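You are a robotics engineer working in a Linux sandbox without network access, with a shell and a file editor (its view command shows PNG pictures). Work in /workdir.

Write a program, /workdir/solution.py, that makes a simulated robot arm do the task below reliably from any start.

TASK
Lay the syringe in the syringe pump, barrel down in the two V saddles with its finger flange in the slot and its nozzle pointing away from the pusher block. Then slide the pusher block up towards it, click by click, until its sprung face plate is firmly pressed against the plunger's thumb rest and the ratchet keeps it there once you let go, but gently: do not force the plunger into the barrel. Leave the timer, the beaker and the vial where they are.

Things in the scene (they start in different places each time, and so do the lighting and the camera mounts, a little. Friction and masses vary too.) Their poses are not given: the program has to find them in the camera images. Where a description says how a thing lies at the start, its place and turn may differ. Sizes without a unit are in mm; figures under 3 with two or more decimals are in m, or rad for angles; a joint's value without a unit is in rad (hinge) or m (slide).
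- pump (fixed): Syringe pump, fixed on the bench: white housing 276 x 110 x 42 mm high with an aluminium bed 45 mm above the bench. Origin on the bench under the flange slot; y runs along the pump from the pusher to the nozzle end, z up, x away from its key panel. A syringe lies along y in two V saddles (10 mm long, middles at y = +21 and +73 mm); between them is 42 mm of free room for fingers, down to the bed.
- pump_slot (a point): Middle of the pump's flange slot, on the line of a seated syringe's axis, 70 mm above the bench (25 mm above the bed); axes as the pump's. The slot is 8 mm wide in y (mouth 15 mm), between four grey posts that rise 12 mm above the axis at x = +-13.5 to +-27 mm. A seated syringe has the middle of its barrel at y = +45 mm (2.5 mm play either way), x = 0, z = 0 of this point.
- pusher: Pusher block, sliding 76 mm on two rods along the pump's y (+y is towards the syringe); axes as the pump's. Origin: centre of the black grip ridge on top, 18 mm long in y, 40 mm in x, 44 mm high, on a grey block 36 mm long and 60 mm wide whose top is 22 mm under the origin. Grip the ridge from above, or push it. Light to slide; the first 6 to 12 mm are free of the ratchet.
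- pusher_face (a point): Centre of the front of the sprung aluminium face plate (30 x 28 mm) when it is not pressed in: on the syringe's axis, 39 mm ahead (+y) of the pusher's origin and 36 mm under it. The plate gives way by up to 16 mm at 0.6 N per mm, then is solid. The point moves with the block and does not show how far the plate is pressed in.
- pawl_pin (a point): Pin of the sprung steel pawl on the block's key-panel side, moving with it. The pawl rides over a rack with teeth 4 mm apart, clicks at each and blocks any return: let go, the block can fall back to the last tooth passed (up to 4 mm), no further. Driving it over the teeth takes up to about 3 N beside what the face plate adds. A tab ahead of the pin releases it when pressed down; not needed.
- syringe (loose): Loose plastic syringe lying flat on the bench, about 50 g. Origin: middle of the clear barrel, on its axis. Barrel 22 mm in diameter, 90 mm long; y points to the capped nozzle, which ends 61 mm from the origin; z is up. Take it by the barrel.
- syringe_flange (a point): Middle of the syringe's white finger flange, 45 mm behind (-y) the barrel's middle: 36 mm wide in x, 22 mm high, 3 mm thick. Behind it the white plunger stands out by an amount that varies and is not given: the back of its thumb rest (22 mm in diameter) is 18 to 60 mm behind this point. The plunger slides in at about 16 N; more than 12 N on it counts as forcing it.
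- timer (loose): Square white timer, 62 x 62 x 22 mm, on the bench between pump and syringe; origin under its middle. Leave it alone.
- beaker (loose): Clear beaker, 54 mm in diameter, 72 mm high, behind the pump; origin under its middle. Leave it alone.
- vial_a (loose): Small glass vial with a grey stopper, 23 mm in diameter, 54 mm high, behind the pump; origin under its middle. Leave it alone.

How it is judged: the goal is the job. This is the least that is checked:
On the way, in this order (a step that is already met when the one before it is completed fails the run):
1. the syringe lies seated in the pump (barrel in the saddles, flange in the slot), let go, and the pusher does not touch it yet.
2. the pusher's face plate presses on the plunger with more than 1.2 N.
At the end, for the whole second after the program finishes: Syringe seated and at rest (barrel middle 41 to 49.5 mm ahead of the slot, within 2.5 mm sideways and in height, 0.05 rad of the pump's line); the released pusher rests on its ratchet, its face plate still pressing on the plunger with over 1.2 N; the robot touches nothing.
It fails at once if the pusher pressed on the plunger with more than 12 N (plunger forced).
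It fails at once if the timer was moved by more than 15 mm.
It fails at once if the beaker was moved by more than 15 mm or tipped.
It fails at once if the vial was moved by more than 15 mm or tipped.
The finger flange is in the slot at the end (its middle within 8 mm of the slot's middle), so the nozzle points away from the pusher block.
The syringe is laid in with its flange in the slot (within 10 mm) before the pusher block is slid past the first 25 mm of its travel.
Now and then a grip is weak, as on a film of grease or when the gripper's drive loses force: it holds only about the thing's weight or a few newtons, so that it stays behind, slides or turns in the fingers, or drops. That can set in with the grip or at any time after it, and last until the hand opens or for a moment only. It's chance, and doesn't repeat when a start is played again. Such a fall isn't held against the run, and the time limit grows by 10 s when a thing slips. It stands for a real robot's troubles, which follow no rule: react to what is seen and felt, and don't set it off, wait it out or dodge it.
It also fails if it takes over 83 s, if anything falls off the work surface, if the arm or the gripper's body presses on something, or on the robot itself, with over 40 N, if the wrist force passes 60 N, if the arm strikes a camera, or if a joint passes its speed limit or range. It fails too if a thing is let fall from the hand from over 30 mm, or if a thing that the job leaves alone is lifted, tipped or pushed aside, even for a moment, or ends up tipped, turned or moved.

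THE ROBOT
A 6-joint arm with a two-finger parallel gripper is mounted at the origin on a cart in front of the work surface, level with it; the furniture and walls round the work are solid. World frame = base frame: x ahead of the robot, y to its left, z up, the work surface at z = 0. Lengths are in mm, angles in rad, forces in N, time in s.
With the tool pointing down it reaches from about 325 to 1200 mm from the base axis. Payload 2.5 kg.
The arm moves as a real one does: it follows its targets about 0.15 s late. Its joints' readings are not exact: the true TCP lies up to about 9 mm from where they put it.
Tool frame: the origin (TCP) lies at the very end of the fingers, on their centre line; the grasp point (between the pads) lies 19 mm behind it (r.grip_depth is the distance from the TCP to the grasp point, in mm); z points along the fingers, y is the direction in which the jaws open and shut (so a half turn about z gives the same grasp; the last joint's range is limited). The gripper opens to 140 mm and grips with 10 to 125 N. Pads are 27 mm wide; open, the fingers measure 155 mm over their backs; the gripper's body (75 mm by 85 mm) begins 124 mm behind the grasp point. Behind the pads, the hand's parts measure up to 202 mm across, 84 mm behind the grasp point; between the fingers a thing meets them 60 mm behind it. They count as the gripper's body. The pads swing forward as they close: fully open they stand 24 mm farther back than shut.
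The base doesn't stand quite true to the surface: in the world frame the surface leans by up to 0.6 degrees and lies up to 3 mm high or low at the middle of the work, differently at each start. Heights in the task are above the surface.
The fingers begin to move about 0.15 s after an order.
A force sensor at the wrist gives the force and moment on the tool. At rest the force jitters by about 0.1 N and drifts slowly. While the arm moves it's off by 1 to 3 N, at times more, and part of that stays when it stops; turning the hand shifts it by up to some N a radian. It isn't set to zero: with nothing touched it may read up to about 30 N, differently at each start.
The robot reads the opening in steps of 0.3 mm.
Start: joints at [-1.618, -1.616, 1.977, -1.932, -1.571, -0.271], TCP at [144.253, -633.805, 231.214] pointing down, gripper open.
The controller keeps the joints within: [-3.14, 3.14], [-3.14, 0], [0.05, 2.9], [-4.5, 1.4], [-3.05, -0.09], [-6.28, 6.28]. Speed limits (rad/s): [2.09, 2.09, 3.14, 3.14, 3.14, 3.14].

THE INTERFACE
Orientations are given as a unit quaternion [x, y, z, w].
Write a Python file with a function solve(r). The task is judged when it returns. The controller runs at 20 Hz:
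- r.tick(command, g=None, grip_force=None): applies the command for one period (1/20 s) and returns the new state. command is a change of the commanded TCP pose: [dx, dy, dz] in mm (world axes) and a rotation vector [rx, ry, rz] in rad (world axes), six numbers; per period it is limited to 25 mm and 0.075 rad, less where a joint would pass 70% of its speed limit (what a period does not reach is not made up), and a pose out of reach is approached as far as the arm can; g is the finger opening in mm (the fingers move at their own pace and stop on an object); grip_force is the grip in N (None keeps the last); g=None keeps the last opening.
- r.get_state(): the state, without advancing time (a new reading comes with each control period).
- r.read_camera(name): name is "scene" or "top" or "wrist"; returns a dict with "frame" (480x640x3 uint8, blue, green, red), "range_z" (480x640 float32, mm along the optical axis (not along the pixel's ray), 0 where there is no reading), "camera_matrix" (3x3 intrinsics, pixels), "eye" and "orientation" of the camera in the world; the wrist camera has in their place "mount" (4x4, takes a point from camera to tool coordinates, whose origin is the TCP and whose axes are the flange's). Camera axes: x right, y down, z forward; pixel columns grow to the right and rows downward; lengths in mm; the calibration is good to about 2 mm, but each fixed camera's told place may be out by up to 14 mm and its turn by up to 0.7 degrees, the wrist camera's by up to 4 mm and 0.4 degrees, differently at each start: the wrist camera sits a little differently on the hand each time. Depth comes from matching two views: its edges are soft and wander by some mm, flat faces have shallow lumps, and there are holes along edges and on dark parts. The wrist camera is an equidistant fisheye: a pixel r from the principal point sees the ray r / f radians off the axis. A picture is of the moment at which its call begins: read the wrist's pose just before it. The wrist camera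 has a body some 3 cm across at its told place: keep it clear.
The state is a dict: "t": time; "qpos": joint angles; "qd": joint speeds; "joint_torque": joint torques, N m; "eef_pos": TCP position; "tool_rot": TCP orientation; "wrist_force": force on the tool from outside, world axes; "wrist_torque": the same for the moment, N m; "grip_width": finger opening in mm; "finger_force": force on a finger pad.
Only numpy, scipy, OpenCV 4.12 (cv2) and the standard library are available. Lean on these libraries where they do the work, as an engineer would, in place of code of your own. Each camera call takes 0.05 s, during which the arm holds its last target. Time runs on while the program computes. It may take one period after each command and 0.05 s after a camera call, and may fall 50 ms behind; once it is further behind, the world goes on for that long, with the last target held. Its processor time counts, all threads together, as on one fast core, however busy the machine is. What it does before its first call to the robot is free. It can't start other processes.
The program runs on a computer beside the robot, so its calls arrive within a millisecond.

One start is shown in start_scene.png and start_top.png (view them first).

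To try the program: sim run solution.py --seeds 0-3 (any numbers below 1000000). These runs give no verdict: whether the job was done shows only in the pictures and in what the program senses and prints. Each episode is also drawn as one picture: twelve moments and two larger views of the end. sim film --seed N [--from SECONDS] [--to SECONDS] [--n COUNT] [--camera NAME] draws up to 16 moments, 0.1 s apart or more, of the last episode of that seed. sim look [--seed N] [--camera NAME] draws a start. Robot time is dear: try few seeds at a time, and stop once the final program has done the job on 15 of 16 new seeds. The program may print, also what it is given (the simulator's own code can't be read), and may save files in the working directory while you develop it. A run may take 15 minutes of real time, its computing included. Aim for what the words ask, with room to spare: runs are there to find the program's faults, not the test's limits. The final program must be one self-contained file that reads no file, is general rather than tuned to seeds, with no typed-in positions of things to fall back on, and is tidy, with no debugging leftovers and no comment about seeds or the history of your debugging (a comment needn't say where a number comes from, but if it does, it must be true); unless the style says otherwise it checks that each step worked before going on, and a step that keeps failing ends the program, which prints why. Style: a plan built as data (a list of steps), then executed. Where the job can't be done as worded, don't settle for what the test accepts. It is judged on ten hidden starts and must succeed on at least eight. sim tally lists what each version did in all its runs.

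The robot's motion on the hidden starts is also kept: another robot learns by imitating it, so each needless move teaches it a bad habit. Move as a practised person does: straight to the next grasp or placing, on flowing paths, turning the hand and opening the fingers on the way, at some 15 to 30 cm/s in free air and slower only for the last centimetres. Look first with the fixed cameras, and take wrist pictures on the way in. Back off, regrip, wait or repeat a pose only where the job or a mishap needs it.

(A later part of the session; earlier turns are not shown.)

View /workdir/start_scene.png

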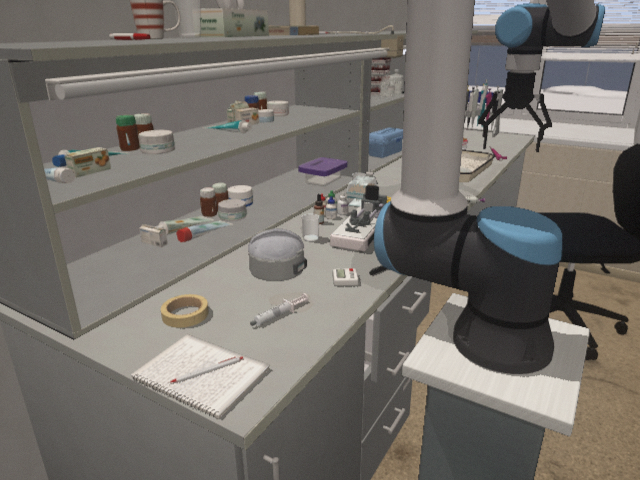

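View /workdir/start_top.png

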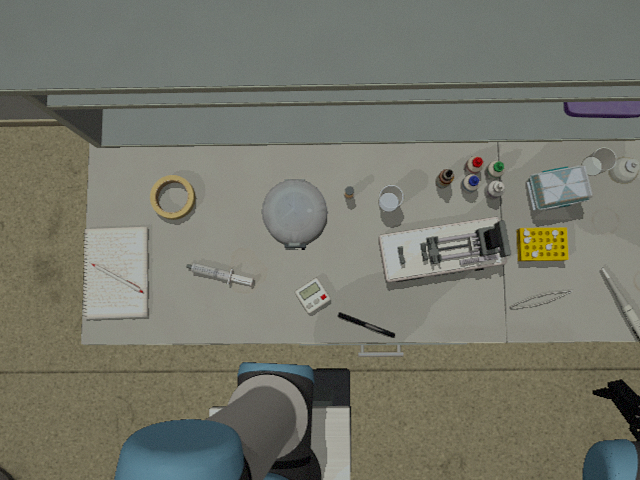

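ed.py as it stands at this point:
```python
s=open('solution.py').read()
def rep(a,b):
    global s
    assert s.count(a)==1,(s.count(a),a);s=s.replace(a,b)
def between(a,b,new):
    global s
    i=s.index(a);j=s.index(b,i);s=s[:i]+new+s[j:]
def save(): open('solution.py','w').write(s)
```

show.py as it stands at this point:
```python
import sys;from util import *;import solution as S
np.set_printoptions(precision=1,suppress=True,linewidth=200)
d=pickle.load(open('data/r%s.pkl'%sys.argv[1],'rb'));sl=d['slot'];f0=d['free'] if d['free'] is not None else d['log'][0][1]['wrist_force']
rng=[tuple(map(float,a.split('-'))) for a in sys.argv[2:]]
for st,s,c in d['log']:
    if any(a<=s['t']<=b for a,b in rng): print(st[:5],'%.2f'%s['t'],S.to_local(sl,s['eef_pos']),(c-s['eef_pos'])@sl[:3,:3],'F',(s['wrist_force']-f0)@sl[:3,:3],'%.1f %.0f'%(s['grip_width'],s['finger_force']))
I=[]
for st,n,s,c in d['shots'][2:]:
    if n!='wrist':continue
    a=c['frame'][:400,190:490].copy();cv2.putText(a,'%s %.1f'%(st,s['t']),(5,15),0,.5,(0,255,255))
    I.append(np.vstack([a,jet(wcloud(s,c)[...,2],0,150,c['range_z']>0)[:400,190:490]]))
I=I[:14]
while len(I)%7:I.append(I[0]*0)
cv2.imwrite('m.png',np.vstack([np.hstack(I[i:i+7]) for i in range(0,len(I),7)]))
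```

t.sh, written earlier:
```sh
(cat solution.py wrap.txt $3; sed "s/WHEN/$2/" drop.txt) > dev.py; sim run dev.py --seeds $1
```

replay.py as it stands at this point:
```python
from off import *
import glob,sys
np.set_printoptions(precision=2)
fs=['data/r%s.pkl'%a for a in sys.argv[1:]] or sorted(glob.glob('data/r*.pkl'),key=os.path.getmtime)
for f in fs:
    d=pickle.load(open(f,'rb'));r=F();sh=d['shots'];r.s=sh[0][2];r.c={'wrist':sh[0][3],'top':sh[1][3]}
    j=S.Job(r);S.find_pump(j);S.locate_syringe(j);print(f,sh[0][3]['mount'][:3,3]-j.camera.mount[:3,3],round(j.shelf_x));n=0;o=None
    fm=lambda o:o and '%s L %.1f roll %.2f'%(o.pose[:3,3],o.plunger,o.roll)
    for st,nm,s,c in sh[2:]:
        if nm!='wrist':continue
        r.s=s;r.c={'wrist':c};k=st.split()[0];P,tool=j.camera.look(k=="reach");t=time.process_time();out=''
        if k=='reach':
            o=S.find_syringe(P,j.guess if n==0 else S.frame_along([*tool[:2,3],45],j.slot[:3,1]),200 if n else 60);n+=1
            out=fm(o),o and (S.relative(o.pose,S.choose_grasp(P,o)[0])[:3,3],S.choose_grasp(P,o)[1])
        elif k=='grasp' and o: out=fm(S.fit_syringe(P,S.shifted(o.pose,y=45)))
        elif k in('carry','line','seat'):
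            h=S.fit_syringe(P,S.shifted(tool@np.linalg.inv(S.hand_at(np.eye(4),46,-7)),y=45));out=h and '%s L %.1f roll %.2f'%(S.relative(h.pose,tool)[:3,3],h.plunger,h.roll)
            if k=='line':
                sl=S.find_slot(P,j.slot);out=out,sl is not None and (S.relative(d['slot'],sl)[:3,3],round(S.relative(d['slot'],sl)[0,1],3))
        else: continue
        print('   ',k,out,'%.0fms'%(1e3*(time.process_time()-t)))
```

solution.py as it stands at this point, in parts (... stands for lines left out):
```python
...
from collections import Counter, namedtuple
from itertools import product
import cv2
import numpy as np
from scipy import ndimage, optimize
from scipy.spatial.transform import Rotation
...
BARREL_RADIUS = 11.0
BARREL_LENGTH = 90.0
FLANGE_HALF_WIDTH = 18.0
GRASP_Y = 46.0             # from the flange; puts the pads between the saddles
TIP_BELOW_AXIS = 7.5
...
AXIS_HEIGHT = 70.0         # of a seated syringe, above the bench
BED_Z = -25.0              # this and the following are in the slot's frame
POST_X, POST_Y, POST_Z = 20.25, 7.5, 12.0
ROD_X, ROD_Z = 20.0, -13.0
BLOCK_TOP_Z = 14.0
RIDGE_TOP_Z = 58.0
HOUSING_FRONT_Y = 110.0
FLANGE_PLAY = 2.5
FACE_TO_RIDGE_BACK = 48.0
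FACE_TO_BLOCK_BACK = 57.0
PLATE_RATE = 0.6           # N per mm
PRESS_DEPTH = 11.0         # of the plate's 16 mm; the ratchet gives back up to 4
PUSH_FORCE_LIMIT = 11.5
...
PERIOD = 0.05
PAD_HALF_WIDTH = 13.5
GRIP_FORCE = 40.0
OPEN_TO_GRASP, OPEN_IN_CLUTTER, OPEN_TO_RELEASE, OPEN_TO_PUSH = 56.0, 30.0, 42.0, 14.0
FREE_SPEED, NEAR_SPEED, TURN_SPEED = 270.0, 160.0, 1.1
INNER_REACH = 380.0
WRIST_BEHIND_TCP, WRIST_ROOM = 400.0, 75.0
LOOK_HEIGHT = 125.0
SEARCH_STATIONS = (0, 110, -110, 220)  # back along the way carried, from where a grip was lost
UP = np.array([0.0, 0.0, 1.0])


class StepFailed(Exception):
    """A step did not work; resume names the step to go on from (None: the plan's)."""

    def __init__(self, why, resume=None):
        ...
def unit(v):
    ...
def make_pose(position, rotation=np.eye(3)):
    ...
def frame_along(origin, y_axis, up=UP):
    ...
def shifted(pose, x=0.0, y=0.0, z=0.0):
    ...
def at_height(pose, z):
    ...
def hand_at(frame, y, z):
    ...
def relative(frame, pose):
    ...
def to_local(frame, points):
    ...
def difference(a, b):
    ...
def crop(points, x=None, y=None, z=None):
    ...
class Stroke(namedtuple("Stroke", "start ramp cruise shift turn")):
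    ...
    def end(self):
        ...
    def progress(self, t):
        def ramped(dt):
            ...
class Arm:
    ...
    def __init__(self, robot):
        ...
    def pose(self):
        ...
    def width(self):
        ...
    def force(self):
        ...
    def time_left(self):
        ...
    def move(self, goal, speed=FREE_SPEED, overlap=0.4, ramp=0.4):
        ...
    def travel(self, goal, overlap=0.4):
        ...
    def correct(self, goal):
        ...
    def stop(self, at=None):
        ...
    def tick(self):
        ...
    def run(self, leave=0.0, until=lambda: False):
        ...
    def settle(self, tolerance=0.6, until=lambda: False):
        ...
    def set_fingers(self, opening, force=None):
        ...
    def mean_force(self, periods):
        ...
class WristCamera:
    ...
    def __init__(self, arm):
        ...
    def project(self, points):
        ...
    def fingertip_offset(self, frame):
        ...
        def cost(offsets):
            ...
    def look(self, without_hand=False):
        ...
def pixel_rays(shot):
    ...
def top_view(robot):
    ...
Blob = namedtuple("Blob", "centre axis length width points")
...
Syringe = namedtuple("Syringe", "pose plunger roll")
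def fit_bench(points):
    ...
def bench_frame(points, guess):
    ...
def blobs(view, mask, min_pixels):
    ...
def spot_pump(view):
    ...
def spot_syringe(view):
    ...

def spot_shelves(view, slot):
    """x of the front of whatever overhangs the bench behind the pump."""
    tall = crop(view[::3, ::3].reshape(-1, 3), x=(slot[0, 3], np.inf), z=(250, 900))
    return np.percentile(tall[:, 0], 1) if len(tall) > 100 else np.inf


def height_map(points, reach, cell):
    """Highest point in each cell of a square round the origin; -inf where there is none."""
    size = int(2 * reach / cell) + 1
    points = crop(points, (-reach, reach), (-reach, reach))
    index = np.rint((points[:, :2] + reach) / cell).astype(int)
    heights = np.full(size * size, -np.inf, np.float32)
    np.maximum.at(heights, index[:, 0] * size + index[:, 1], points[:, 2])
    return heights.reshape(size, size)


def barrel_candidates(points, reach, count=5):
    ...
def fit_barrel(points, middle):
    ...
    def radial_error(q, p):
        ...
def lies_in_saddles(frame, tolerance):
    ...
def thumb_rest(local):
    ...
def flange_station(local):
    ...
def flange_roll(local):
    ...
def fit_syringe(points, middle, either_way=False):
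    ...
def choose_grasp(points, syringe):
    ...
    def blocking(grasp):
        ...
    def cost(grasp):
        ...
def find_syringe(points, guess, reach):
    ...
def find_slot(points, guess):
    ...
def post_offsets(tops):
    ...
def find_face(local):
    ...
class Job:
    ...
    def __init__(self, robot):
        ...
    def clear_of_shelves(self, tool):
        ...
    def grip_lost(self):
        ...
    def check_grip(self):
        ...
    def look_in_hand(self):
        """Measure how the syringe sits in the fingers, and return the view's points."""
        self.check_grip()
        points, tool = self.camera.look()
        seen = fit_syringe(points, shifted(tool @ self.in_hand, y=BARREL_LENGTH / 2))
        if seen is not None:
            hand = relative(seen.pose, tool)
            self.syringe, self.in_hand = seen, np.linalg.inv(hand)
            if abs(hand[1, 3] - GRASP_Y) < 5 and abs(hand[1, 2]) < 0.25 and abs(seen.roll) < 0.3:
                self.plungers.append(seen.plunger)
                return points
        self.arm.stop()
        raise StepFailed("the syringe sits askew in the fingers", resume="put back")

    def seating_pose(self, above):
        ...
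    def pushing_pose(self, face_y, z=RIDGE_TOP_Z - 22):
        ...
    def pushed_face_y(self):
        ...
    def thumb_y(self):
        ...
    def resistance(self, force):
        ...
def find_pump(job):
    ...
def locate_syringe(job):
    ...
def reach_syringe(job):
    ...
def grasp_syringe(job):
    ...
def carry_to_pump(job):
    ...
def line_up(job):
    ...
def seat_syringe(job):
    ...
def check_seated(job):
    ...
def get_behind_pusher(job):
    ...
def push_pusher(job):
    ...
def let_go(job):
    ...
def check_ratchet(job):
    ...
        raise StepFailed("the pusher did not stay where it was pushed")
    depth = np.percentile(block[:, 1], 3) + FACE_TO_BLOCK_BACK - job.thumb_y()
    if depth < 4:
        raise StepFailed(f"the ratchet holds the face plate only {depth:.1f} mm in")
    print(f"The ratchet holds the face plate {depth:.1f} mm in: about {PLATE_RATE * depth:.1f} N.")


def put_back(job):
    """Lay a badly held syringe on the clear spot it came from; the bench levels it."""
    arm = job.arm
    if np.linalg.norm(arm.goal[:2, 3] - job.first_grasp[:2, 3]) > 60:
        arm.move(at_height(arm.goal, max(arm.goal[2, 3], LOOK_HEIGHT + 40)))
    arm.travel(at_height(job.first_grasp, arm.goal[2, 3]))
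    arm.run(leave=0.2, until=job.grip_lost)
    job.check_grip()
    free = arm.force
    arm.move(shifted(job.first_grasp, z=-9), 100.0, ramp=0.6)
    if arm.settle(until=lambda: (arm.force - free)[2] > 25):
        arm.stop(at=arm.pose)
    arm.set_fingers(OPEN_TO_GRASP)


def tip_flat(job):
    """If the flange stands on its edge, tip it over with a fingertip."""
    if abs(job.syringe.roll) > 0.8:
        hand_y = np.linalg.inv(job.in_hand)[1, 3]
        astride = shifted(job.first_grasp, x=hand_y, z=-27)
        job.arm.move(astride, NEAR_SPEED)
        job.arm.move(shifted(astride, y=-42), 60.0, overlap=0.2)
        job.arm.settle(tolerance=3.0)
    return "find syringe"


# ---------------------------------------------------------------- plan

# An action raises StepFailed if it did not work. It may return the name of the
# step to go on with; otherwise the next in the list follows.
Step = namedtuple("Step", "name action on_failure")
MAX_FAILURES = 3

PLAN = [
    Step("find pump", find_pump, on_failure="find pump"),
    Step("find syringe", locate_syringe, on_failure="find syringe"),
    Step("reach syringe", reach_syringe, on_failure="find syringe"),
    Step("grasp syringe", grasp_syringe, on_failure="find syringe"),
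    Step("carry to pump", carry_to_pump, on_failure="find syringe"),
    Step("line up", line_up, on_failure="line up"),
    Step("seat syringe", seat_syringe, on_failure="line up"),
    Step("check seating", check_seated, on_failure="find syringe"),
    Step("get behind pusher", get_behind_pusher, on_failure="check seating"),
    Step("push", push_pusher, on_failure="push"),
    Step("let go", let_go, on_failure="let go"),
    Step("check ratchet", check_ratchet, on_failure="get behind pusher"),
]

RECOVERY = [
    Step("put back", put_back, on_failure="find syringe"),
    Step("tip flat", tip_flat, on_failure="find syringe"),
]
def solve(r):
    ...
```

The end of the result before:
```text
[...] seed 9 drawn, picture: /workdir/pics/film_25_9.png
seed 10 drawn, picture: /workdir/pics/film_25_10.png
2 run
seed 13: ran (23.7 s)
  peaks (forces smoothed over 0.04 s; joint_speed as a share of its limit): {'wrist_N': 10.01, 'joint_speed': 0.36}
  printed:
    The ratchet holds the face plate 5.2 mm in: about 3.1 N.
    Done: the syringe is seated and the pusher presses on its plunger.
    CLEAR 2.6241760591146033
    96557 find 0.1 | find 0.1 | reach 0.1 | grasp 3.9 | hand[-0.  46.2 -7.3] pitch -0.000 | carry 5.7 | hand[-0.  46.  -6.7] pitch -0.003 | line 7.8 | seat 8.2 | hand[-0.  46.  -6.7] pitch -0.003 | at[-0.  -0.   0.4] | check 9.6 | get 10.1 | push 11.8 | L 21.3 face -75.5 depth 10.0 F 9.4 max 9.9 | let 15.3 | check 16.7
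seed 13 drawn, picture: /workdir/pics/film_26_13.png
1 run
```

```bash
cd /workdir; python3 replay.py 24748 92337; f=$(sim film --seed 10 --from 15.4 --to 18.2 --n 12 --camera wrist | grep -o '/workdir.*png'); cp $f m.png
```

View /workdir/m.png

```text
data/r24748.pkl [-1.29 -3.24  0.98] 690
    reach ('[412.77 124.76  17.62] L 41.8 roll -0.05', (array([ 0. , 46. , -7.5]), 56.0)) 33ms
    grasp [413.22 125.37  17.25] L 41.3 roll 0.00 13ms
    carry [ 0.07 46.18 -6.95] L 41.1 roll 0.00 14ms
    line ('[-0.1  46.39 -6.87] L 41.5 roll 0.00', (array([0., 0., 0.]), np.float64(-0.0))) 30ms
    seat None 6ms
    reach ('[ 507.39 -251.74   74.81] L 41.4 roll -1.20', (array([ 0. , 37. , -7.5]), 56.0)) 88ms
    grasp [ 507.19 -251.42   74.6 ] L 41.7 roll -1.20 12ms
    carry [-0.12 36.93 -7.05] L 41.4 roll -1.20 19ms
    reach ('[433.8  143.8   24.04] L 42.0 roll -1.47', (array([-0. , 46. , -7.5]), 56.0)) 54ms
    reach ('[433.16 144.77  24.97] L 41.5 roll -1.57', (array([ 0. , 46. , -7.5]), 56.0)) 44ms
    grasp [433.01 145.26  24.44] L 41.4 roll -1.57 14ms
    carry [-0.   46.42 -7.02] L 40.9 roll 1.52 17ms
    reach ('[436.6  134.34  24.15] L 42.3 roll -1.47', (array([ 0. , 46. , -7.5]), 56.0)) 47ms
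    reach ('[436.16 135.13  24.98] L 41.3 roll -1.52', (array([-0. , 46. , -7.5]), 56.0)) 48ms
    grasp [435.71 135.47  24.47] L 41.4 roll -1.52 12ms
    carry [-0.12 45.21 -5.08] L 41.9 roll 1.52 17ms
    reach ('[436.66 134.97  24.18] L 42.6 roll -1.52', (array([ 0. , 46. , -7.5]), 56.0)) 44ms
    reach ('[436.31 135.98  24.81] L 41.3 roll -1.47', (array([-0. , 46. , -7.5]), 56.0)) 44ms
    grasp [435.78 136.36  24.34] L 41.3 roll -1.57 12ms
    carry [-0.1  45.49 -5.64] L 41.9 roll 1.52 14ms
data/r92337.pkl [-0.24 -1.76 -2.15] 688
    reach ('[445.94 151.83  14.89] L 54.2 roll -0.05', (array([-0. , 46. , -7.5]), 56.0)) 52ms
    grasp [446.19 153.11  14.27] L 55.1 roll 0.00 18ms
    carry [-0.12 46.49 -6.65] L 54.4 roll 0.00 23ms
    line ('[-0.1  46.71 -6.7 ] L 54.2 roll 0.00', (array([-0.22,  0.  , -0.02]), np.float64(0.003))) 44ms
    reach (None, None) 138ms
    reach ('[ 549.51 -250.74   78.21] L 54.2 roll 0.47', (array([ 0. , 46. , -7.5]), 56.0)) 75ms
    reach ('[ 550.35 -248.97   77.79] L 54.0 roll 0.42', (array([ 0. , 46. , -7.5]), 56.0)) 79ms
    grasp [ 550.9  -248.78   77.24] L 54.6 roll 0.42 17ms
    carry [-0.05 46.68 -6.81] L 54.1 roll 0.47 21ms
    reach ('[442.25 152.88  15.24] L 54.4 roll -0.16', (array([ 0. , 46. , -7.5]), 56.0)) 61ms
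    grasp [442.5  152.88  14.47] L 55.4 roll 0.05 20ms
    carry [-0.07 46.63 -6.66] L 54.2 roll 0.00 20ms
    line ('[-0.09 46.44 -6.72] L 55.1 roll 0.00', (array([ 0.03, -0.  ,  0.  ]), np.float64(0.0))) 42ms
    seat [-0.05 46.53 -6.61] L 54.9 roll 0.00 20ms
```

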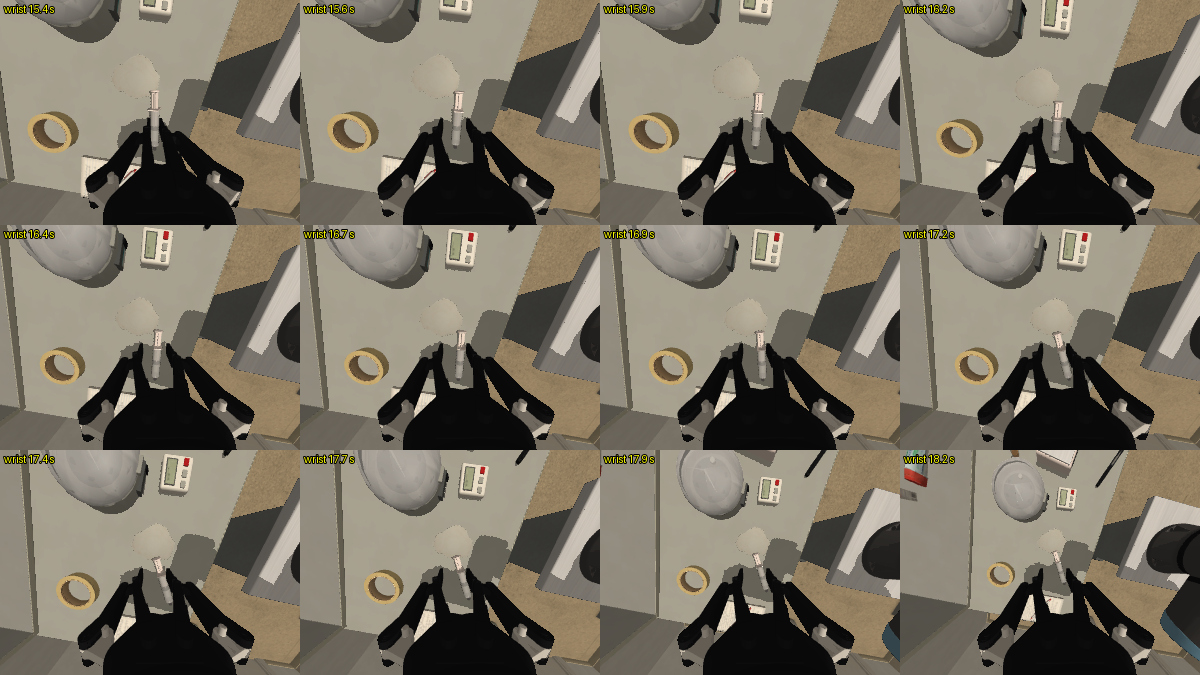

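```bash
cd /workdir; python3 - <<'E'
from ed import *
between("def put_back","# ---------------------------------------------------------------- plan",'''def bring_over(job, place):
    """Carry the syringe to above the tool pose place, clear of what stands on the bench."""
    arm = job.arm
    shift, turn = difference(arm.goal, place)
    if np.linalg.norm(shift[:2]) > 60 or np.linalg.norm(turn) > 0.5:
        arm.move(at_height(arm.goal, max(arm.goal[2, 3], LOOK_HEIGHT + 40)))
    arm.travel(at_height(place, arm.goal[2, 3]))
    arm.run(leave=0.4, until=job.grip_lost)
    job.check_grip()


def put_back(job):
    """Lay a badly held syringe on the clear spot it came from; the bench levels it."""
    arm = job.arm
    bring_over(job, job.first_grasp)
    free = arm.force
    arm.move(shifted(job.first_grasp, z=-9), 100.0, ramp=0.6)
    if arm.settle(until=lambda: (arm.force - free)[2] > 25):
        arm.stop(at=arm.pose)
    arm.set_fingers(OPEN_TO_GRASP)
    return "find syringe"


def roll_flat(job):
    """Lay down a syringe whose flange is on edge, the hand leaning away from the pump."""
    arm, side = job.arm, np.sign(job.syringe.roll)
    away = np.sign(job.first_grasp[1, 3] - job.slot[1, 3]) * np.array([0.0, 1.0, 0.0])
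    axis = frame_along([*spot_clear_place(job.first_view, job.first_grasp),
                        job.first_grasp[2, 3] + TIP_BELOW_AXIS], side * np.cross(away, UP))
    lean = make_pose([0, 0, 0], Rotation.from_rotvec([0, -side * LEAN, 0]).as_matrix())
    lying = hand_at(axis @ lean, 0, -TIP_BELOW_AXIS)
    bring_over(job, hand_at(axis, 0, 0))
    upright = arm.goal
    arm.move(at_height(lying, lying[2, 3] + 22), NEAR_SPEED)
    arm.move(at_height(lying, lying[2, 3] + 4), 12.0)
    arm.run(leave=1.3)
    free = arm.force
    arm.settle(until=lambda: (arm.force - free)[2] > 3)
    arm.stop(at=at_height(arm.pose, arm.pose[2, 3] + 3))
    arm.set_fingers(2 * BARREL_RADIUS + 6)
    arm.move(shifted(arm.goal, z=-35), 80.0)
    arm.move(upright, overlap=0.2)
    arm.run(leave=0.5)
    return "find syringe"


''')
rep('Step("tip flat", tip_flat','Step("roll flat", roll_flat')
rep('''        raise StepFailed("the syringe sits askew in the fingers", resume="put back")''','''        self.arm.settle()
        self.check_grip()
        if abs(self.syringe.roll) > 0.7:
            raise StepFailed("the syringe is held with its flange on edge", resume="roll flat")
        raise StepFailed("the syringe sits askew in the fingers", resume="put back")''')
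rep("def height_map",'''def spot_clear_place(view, grasp):
    """The roomiest point of the bench near the tool pose grasp, where the syringe lay."""
    along, across, _ = np.moveaxis(to_local(grasp, view), -1, 0)
    syringe = (np.abs(along - 22) < 105) & (np.abs(across) < 40) & (view[..., 2] < 30)
    taken = ndimage.binary_opening((np.abs(view[..., 2]) > 8) & ~syringe, np.ones((3, 3)))
    room = cv2.distanceTransform((~taken).astype(np.uint8), cv2.DIST_L2, 3)
    room[np.hypot(along, across) > 90] = 0
    return view[np.unravel_index(np.argmax(room), room.shape)][:2]


def height_map''')
rep("LOOK_HEIGHT = 125.0\n","LEAN = 0.9                 # of the hand, to lay a flange that is on edge flat\nLOOK_HEIGHT = 125.0\n")
rep("MAX_FAILURES = 3","MAX_FAILURES = 4")
save()
E
sed -i 's/old=PLAN\[:\];/old=PLAN[:];old2=RECOVERY[:];RECOVERY[:]=[w(s) for s in RECOVERY];/; s/PLAN\[:\]=old;/PLAN[:]=old;RECOVERY[:]=old2;/' wrap.txt
sh t.sh 9-10 "s.step=='line up' and st['t']-s.t0>0.05";sh t.sh 14-15 "s.step=='line up'"
```

```text
seed 9: ran (22.7 s)
  peaks (forces smoothed over 0.04 s; joint_speed as a share of its limit): {'wrist_N': 22.75, 'joint_speed': 0.5}
  printed:
    DROP at 7.8
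    Step 'seat syringe' failed: the syringe slipped out of the fingers.
    Step 'carry to pump' failed: the syringe is held with its flange on edge.
    Step 'reach syringe' failed: the syringe lies too close to the shelves to be reached.
    Step 'reach syringe' failed: the syringe lies too close to the shelves to be reached.
    Step 'reach syringe' failed: the syringe lies too close to the shelves to be reached.
    Step 'reach syringe' failed: the syringe lies too close to the shelves to be reached.
    Step 'reach syringe' failed: the syringe lies too close to the shelves to be reached.
    Giving up: step 'reach syringe' keeps failing.
    5227 find 0.1 | find 0.1 | reach 0.1 | grasp 4.0 | hand[-0.  45.9 -7.2] pitch -0.000 | carry 5.8 | hand[-0.1 45.6 -6.7] pitch -0.002 | line 7.7 | seat 8.1 | hand[-0.1 45.8 -6.7] pitch 0.001 | at[ 0.3  0.8 36.9] | find 8.3 | reach 8.3 | grasp 9.3 | hand[-0.  39.8 -7.2] pitch -0.000 | carry 11.0 | hand[ 0.1 39.9 -6.9] pitch -0.001 | roll 11.8 | find 17.9 | find 17.9 | reach 17.9 | find 18.6 | reach 18.6 | find 19.3 | reach 19.3 | find 20.0 | reach 20.0 | find 20.7 | reach 20.7
seed 10: ran (31.85 s)
  peaks (forces smoothed over 0.04 s; joint_speed as a share of its limit): {'wrist_N': 20.42, 'joint_speed': 0.38}
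  printed:
    DROP at 7.25
    Step 'seat syringe' failed: the syringe slipped out of the fingers.
    Step 'carry to pump' failed: the syringe is held with its flange on edge.
    The ratchet holds the face plate 9.3 mm in: about 5.6 N.
    Done: the syringe is seated and the pusher presses on its plunger.
    24748 find 0.1 | find 0.1 | reach 0.1 | grasp 3.5 | hand[-0.  46.  -7.3] pitch -0.000 | carry 5.3 | hand[ 0.  46.2 -7. ] pitch -0.001 | line 7.2 | seat 7.5 | hand[-0.1 46.4 -6.9] pitch -0.002 | at[-0.5  0.7 36.4] | find 7.8 | reach 7.8 | grasp 8.8 | hand[-0.  36.9 -7.3] pitch -0.000 | carry 10.5 | hand[-0.1 37.  -6.9] pitch -0.004 | roll 11.3 | find 17.2 | find 17.3 | reach 17.3 | grasp 18.0 | hand[-0.  45.7 -7.2] pitch -0.000 | carry 20.0 | hand[-0.1 46.3 -6.9] pitch 0.001 | line 22.0 | seat 22.4 | hand[-0.  46.3 -7. ] pitch -0.003 | at[-0.   0.   0.4] | check 23.9 | get 24.4 | push 26.1 | L 41.0 face -75.6 depth 10.1 F 10.0 max 10.1 | let 29.1 | check 30.5
seed 9 drawn, picture: /workdir/pics/film_28_9.png
seed 10 drawn, picture: /workdir/pics/film_28_10.png
2 run
seed 14: ran (22.4 s)
  peaks (forces smoothed over 0.04 s; joint_speed as a share of its limit): {'wrist_N': 15.65, 'joint_speed': 0.38}
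  printed:
    DROP at 6.85
    Step 'seat syringe' failed: the syringe slipped out of the fingers.
    Step 'carry to pump' failed: the syringe is held with its flange on edge.
    Step 'reach syringe' failed: the syringe lies too close to the shelves to be reached.
    Step 'reach syringe' failed: the syringe lies too close to the shelves to be reached.
    Step 'reach syringe' failed: the syringe lies too close to the shelves to be reached.
    Step 'reach syringe' failed: the syringe lies too close to the shelves to be reached.
    Step 'reach syringe' failed: the syringe lies too close to the shelves to be reached.
    Giving up: step 'reach syringe' keeps failing.
    38991 find 0.1 | find 0.1 | reach 0.1 | grasp 3.5 | hand[-0.  46.1 -7.3] pitch -0.000 | carry 5.2 | hand[ 0.1 46.2 -6.6] pitch 0.002 | line 6.8 | seat 7.2 | hand[-0.1 46.3 -6.6] pitch -0.003 | at[-0.5  1.8 38.8] | find 7.5 | reach 7.5 | grasp 9.2 | hand[-0.  61.6 -7.8] pitch -0.000 | carry 10.9 | hand[ 0.  61.6 -6.9] pitch 0.003 | roll 11.7 | find 17.6 | find 17.6 | reach 17.6 | find 18.3 | reach 18.3 | find 19.0 | reach 19.0 | find 19.7 | reach 19.7 | find 20.4 | reach 20.4
seed 15: ran (29.85 s)
  peaks (forces smoothed over 0.04 s; joint_speed as a share of its limit): {'wrist_N': 12.07, 'joint_speed': 0.34}
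  printed:
    DROP at 6.8
    Step 'seat syringe' failed: the syringe slipped out of the fingers.
    Step 'carry to pump' failed: the syringe sits askew in the fingers.
    Step 'roll flat' failed: the syringe slipped out of the fingers.
    The ratchet holds the face plate 8.2 mm in: about 4.9 N.
    Done: the syringe is seated and the pusher presses on its plunger.
    96616 find 0.1 | find 0.1 | reach 0.1 | grasp 3.4 | hand[-0.  46.  -7.3] pitch -0.000 | carry 5.2 | hand[ 0.  46.8 -6.9] pitch -0.000 | line 6.8 | seat 7.1 | hand[ 0.2 46.8 -6.8] pitch -0.002 | at[-0.3  0.7 36.7] | find 7.4 | reach 7.4 | grasp 8.5 | hand[-0.  27.8 -7.3] pitch -0.000 | carry 10.1 | hand[ 0.3 28.3 -6.8] pitch 0.001 | put 10.9 | roll 15.1 | find 15.2 | reach 15.2 | grasp 16.4 | hand[-0.  46.  -7.3] pitch -0.000 | carry 18.4 | hand[-0.  46.8 -7. ] pitch -0.006 | line 20.1 | seat 20.4 | hand[-0.  46.8 -6.9] pitch -0.002 | at[0.  0.  0.4] | check 21.8 | get 22.4 | push 24.1 | L 40.0 face -75.3 depth 10.3 F 10.4 max 10.4 | let 27.1 | check 28.5
seed 14 drawn, picture: /workdir/pics/film_30_14.png
seed 15 drawn, picture: /workdir/pics/film_30_15.png
2 run
```

```bash
cd /workdir; sed -i 's/try: st.action(j)/try: return st.action(j)/' wrap.txt; python3 replay.py 5227 38991 24748 | cut -c1-110; python3 show.py 5227 15.4-17.4 | awk 'NR%2'
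```

View /workdir/pics/film_28_9.png

```text
data/r5227.pkl [ 0.88  1.15 -2.05] 702
    reach ('[534.53 192.5   13.72] L 57.3 roll 0.00', (array([ 0. , 46. , -7.5]), 56.0)) 37ms
    grasp [534.5  193.47  13.53] L 58.3 roll 0.00 15ms
    carry [-0.16 45.52 -6.69] L 57.8 roll -0.05 15ms
    line ('[-0.01 45.8  -6.74] L 57.4 roll 0.00', (array([-6.2 , -5.62,  6.2 ]), np.float64(-0.014))) 28ms
    seat None 5ms
    reach ('[ 484.38 -229.67   75.05] L 58.1 roll 1.47', (array([ 0. , 40. , -7.5]), 56.0)) 68ms
    grasp [ 484.62 -228.99   74.8 ] L 58.2 roll 1.47 14ms
    carry [ 0.13 40.01 -6.82] L 58.0 roll 1.52 16ms
    reach ('[432.14 162.41  14.37] L 58.0 roll 0.05', (array([ 0. , 46. , -7.5]), 56.0)) 45ms
    reach ('[432.6  162.32  14.51] L 58.7 roll -0.05', (array([ 0. , 46. , -7.5]), 56.0)) 40ms
    reach ('[432.82 162.1   14.56] L 58.1 roll 0.00', (array([-0. , 46. , -7.5]), 56.0)) 40ms
    reach ('[432.17 162.13  14.35] L 58.3 roll 0.00', (array([ 0. , 46. , -7.5]), 56.0)) 40ms
    reach ('[432.23 162.05  14.33] L 58.3 roll 0.00', (array([ 0. , 46. , -7.5]), 56.0)) 40ms
data/r38991.pkl [-0.95  0.1  -1.17] 680
    reach ('[512.57  65.51  15.99] L 38.9 roll 0.00', (array([ 0. , 46. , -7.5]), 56.0)) 31ms
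    grasp [512.87  66.25  14.91] L 39.5 roll 0.00 13ms
    carry [-0.04 46.17 -6.58] L 38.7 roll 0.00 14ms
    line ('[ 0.04 46.3  -6.7 ] L 38.5 roll 0.00', (array([  5.41, -15.22,   6.96]), np.float64(-0.005))) 25ms
    seat None 4ms
    reach ('[ 476.27 -217.02   86.9 ] L 40.6 roll -0.84', (array([ 0. , 61. , -7.5]), 56.0)) 51ms
    reach ('[ 476.17 -215.73   87.47] L 40.3 roll -0.84', (array([-0. , 64. , -7.5]), 56.0)) 39ms
    grasp [ 476.53 -215.28   87.36] L 39.6 roll -0.84 11ms
    carry [ 0.13 61.78 -6.89] L 39.4 roll -0.84 14ms
    reach ('[513.76 159.41  15.88] L 39.9 roll 0.00', (array([ 0. , 46. , -7.5]), 56.0)) 41ms
    reach ('[514.01 159.29  16.09] L 40.0 roll 0.05', (array([ 0. , 46. , -7.5]), 56.0)) 40ms
    reach ('[514.18 159.04  15.87] L 39.7 roll 0.00', (array([ 0. , 46. , -7.5]), 56.0)) 45ms
    reach ('[513.79 158.89  16.13] L 40.2 roll 0.05', (array([ 0. , 46. , -7.5]), 56.0)) 41ms
    reach ('[514.14 159.02  15.93] L 39.9 roll 0.00', (array([-0. , 46. , -7.5]), 56.0)) 52ms
data/r24748.pkl [-1.29 -3.24  0.98] 690
    reach ('[412.77 124.76  17.62] L 41.8 roll -0.05', (array([ 0. , 46. , -7.5]), 56.0)) 46ms
    grasp [413.22 125.37  17.25] L 41.3 roll 0.00 20ms
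    carry [ 0.07 46.18 -6.95] L 41.1 roll 0.00 21ms
    line ('[-0.1  46.39 -6.87] L 41.5 roll 0.00', (array([-0.35, -0.05,  0.02]), np.float64(-0.008))) 44ms
    seat None 8ms
    reach ('[ 506.88 -251.09   74.82] L 42.0 roll -1.20', (array([ 0. , 37. , -7.5]), 56.0)) 87ms
    grasp [ 507.44 -251.29   74.66] L 41.5 roll -1.20 21ms
    carry [-0.   37.1  -7.15] L 41.2 roll -1.20 21ms
    reach ('[494.67 159.06  17.53] L 41.9 roll 0.00', (array([ 0. , 46. , -7.5]), 56.0)) 67ms
    grasp [494.93 159.51  17.07] L 42.1 roll 0.00 21ms
    carry [-0.   46.22 -6.88] L 41.1 roll 0.00 24ms
    line ('[ 0.06 46.32 -6.97] L 41.0 roll 0.00', (array([-0.,  0.,  0.]), np.float64(-0.0))) 42ms
    seat [-0.15 46.28 -6.93] L 41.0 roll 0.00 24ms
roll  15.40 [ 20.5 383.9 -44.6] [ 0.1  0.  -1.6] F [-1.1 -0.1 -0.5] 19.2 40
roll  15.50 [ 20.5 384.  -45.8] [ 0.1  0.  -1.6] F [-1.2 -0.3 -0.4] 19.2 40
roll  15.60 [ 20.5 383.9 -47. ] [ 0.1  0.  -1.6] F [-0.9 -0.  -0.3] 19.2 40
roll  15.70 [ 20.5 384.  -48.2] [ 0.   0.  -1.6] F [-1.  -0.3 -0.4] 19.2 40
roll  15.80 [ 20.5 383.9 -49.4] [ 0.1  0.1 -1.6] F [-1.  -0.  -0.2] 19.2 40
roll  15.90 [ 20.5 383.9 -50.6] [ 0.   0.  -1.7] F [-0.7 -0.3 -0.5] 19.2 40
roll  16.00 [ 20.5 383.9 -51.8] [ 0.1  0.  -1.6] F [-1.1 -0.1  0.1] 19.2 40
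roll  16.10 [ 20.5 383.9 -52.9] [ 0.   0.  -1.7] F [-1.1  0.2 -0.5] 19.2 40
roll  16.20 [ 20.5 383.9 -54.2] [ 0.1  0.  -1.6] F [-1.3 -0.2  1.1] 19.2 40
roll  16.30 [ 20.7 384.  -54.9] [-0.1 -0.   3.3] F [-10.5   9.4  25.4] 19.2 59
roll  16.40 [ 20.5 383.9 -53.5] [ 0.1 -0.   1.9] F [-1.  -0.2  0.1] 19.2 40
roll  16.50 [ 20.6 383.8 -52. ] [-0.   0.2  0.4] F [-1.2 -1.2  0.8] 27.9 1
roll  16.60 [ 20.6 384.  -51.7] [0.1 1.  0.9] F [-1.1 -0.5 -0.5] 27.9 0
roll  16.70 [ 20.6 384.8 -51. ] [0.5 3.3 2.7] F [-1.  -0.6 -0.7] 27.9 0
roll  16.80 [ 20.9 387.2 -49. ] [0.8 6.1 4.9] F [-1.3 -0.7 -0.2] 27.9 0
roll  16.90 [ 21.3 391.6 -45.6] [1.  7.9 6.4] F [-1.2 -0.7 -0.4] 27.9 0
roll  17.00 [ 22.1 397.2 -41. ] [0.9 8.  6.4] F [-1.6 -0.5 -0.5] 27.9 0
roll  17.10 [ 22.8 402.9 -36.5] [0.6 6.3 5. ] F [-0.9 -0.2  0.2] 27.9 0
roll  17.20 [ 23.3 407.3 -32.9] [0.3 3.4 4. ] F [-1.3  0.6  0. ] 27.9 0
roll  17.30 [ 23.5 409.6 -29.9] [0.  0.4 6.7] F [-0.8  0.1 -0.8] 27.9 0
roll  17.40 [ 23.1 409.8 -25.1] [ 0.1 -1.6 12.9] F [-0.7  1.1 -1.4] 27.9 0
```

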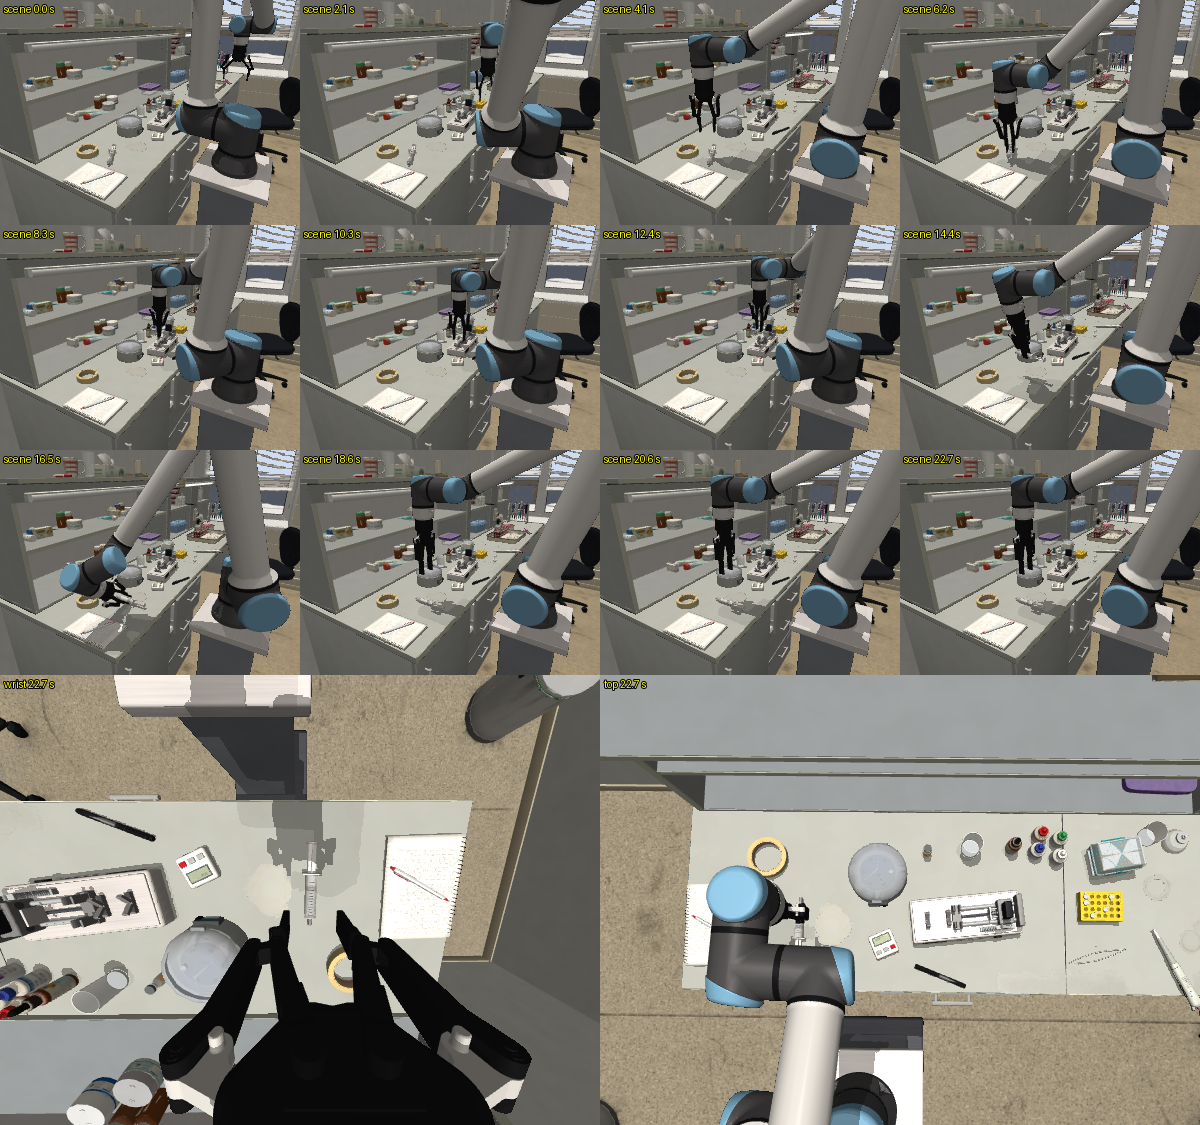

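```bash
cd /workdir; sed -i 's/45\],j.slot\[:3,1\])/45],[*-tool[:2,0],0])/' replay.py; python3 replay.py 5227 38991 2>&1| grep -E "reach|Err|Fail"; grep -n "shelf\|WRIST_" solution.py; sed -n '/^def reach_syringe/,/^def grasp_s/p' solution.py; python3 -c "
import pickle,numpy as np;np.set_printoptions(precision=2,suppress=True)
for n in(5227,38991):d=pickle.load(open('data/r%d.pkl'%n,'rb'));print(d['guess'],d['syr'])"
```

```text
    reach ('[534.53 192.5   13.72] L 57.3 roll 0.00', (array([ 0. , 46. , -7.5]), 56.0)) 45ms
    reach ('[ 484.42 -229.68   75.02] L 57.9 roll 1.47', (array([ 0. , 40. , -7.5]), 56.0)) 81ms
    reach ('[432.16 162.42  14.31] L 58.0 roll 0.05', (array([ 0. , 46. , -7.5]), 56.0)) 55ms
    reach ('[432.53 162.35  14.53] L 58.7 roll -0.05', (array([ 0. , 46. , -7.5]), 56.0)) 43ms
    reach ('[432.87 162.31  14.52] L 58.1 roll 0.00', (array([-0. , 46. , -7.5]), 56.0)) 56ms
    reach ('[432.21 162.21  14.19] L 58.3 roll 0.00', (array([-0. , 46. , -7.5]), 56.0)) 42ms
    reach ('[432.26 162.23  14.26] L 58.5 roll 0.00', (array([ 0. , 46. , -7.5]), 56.0)) 54ms
    reach ('[512.57  65.51  15.99] L 38.9 roll 0.00', (array([ 0. , 46. , -7.5]), 56.0)) 33ms
    reach ('[ 476.21 -217.03   86.84] L 40.6 roll -0.84', (array([ 0. , 61. , -7.5]), 56.0)) 78ms
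    reach ('[ 475.97 -215.77   87.33] L 40.3 roll -0.84', (array([ 0. , 61. , -7.5]), 56.0)) 62ms
    reach ('[513.74 159.05  16.01] L 40.0 roll 0.00', (array([-0. , 46. , -7.5]), 56.0)) 60ms
    reach ('[514.14 159.08  16.15] L 39.9 roll 0.05', (array([ 0. , 46. , -7.5]), 56.0)) 52ms
    reach ('[514.17 159.04  15.96] L 39.8 roll 0.00', (array([ 0. , 46. , -7.5]), 56.0)) 48ms
    reach ('[513.74 159.09  16.06] L 40.2 roll 0.05', (array([ 0. , 46. , -7.5]), 56.0)) 43ms
    reach ('[514.04 159.05  15.87] L 39.9 roll 0.00', (array([-0. , 46. , -7.5]), 56.0)) 44ms
45:WRIST_BEHIND_TCP, WRIST_ROOM = 400.0, 75.0
600:        self.shelf_x = None       # front of the shelves
612:        return shifted(tool, z=-WRIST_BEHIND_TCP)[0, 3] < self.shelf_x - WRIST_ROOM
663:    job.shelf_x = spot_shelves(job.first_view, job.slot)
def reach_syringe(job):
    arm = job.arm
    above = hand_at(job.guess, 0, LOOK_HEIGHT)
    if arm.goal[2, 3] < above[2, 3] - 20:
        arm.move(at_height(arm.goal, above[2, 3]))
        arm.run(leave=0.5)
    arm.opening = OPEN_TO_GRASP
    arm.travel(above, overlap=0.5)
    for _ in range(3):
        arm.run(leave=0.15)
        points, _ = job.camera.look(without_hand=True)
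        seen = find_syringe(points, job.guess, job.search_reach)
        if seen is None:
            arm.settle()
            raise StepFailed("the wrist camera shows no syringe")
        job.syringe, job.search = seen, []
        if lies_in_saddles(relative(job.slot, seen.pose), 1.5) and abs(seen.roll) < 0.2 \
                and abs(relative(job.slot, seen.pose)[1, 3]) < FLANGE_PLAY + 0.5:
            return "check seating"
        job.guess, job.search_reach = shifted(seen.pose, y=GRASP_Y), 60
        above = hand_at(job.guess, 0, max(arm.goal[2, 3] - job.guess[2, 3], 100))
        if not job.clear_of_shelves(above):
            raise StepFailed("the syringe lies too close to the shelves to be reached")
        shift, turn = difference(arm.goal, above)
        if np.linalg.norm(shift) < 60 and np.linalg.norm(turn) < 0.3:
            grasp, arm.opening = choose_grasp(points, seen)
            arm.correct(shifted(grasp, z=grasp[2, 3] - above[2, 3]))
            arm.move(grasp, NEAR_SPEED)
            return None
        arm.travel(above)
    raise StepFailed("the syringe does not lie still")


def grasp_syringe(job):
[[ -0.03   1.    -0.   478.21]
 [ -1.    -0.03   0.   160.94]
 [  0.     0.     1.    14.51]
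 [  0.     0.     0.     1.  ]] (array([[ -0.03,   1.  ,  -0.  , 432.23],
       [ -1.  ,  -0.03,   0.  , 162.19],
       [  0.  ,   0.  ,   1.  ,  14.33],
       [  0.  ,   0.  ,   0.  ,   1.  ]]), 58.469581604003906, np.float64(0.0))
[[ -0.11  -0.99  -0.01 468.35]
 [  0.99  -0.11   0.   153.99]
 [ -0.01  -0.01   1.    15.32]
 [  0.     0.     0.     1.  ]] (array([[ -0.11,  -0.99,  -0.01, 514.05],
       [  0.99,  -0.11,   0.  , 159.17],
       [ -0.01,  -0.01,   1.  ,  15.95],
       [  0.  ,   0.  ,   0.  ,   1.  ]]), 39.941951751708984, np.float64(0.0))
```

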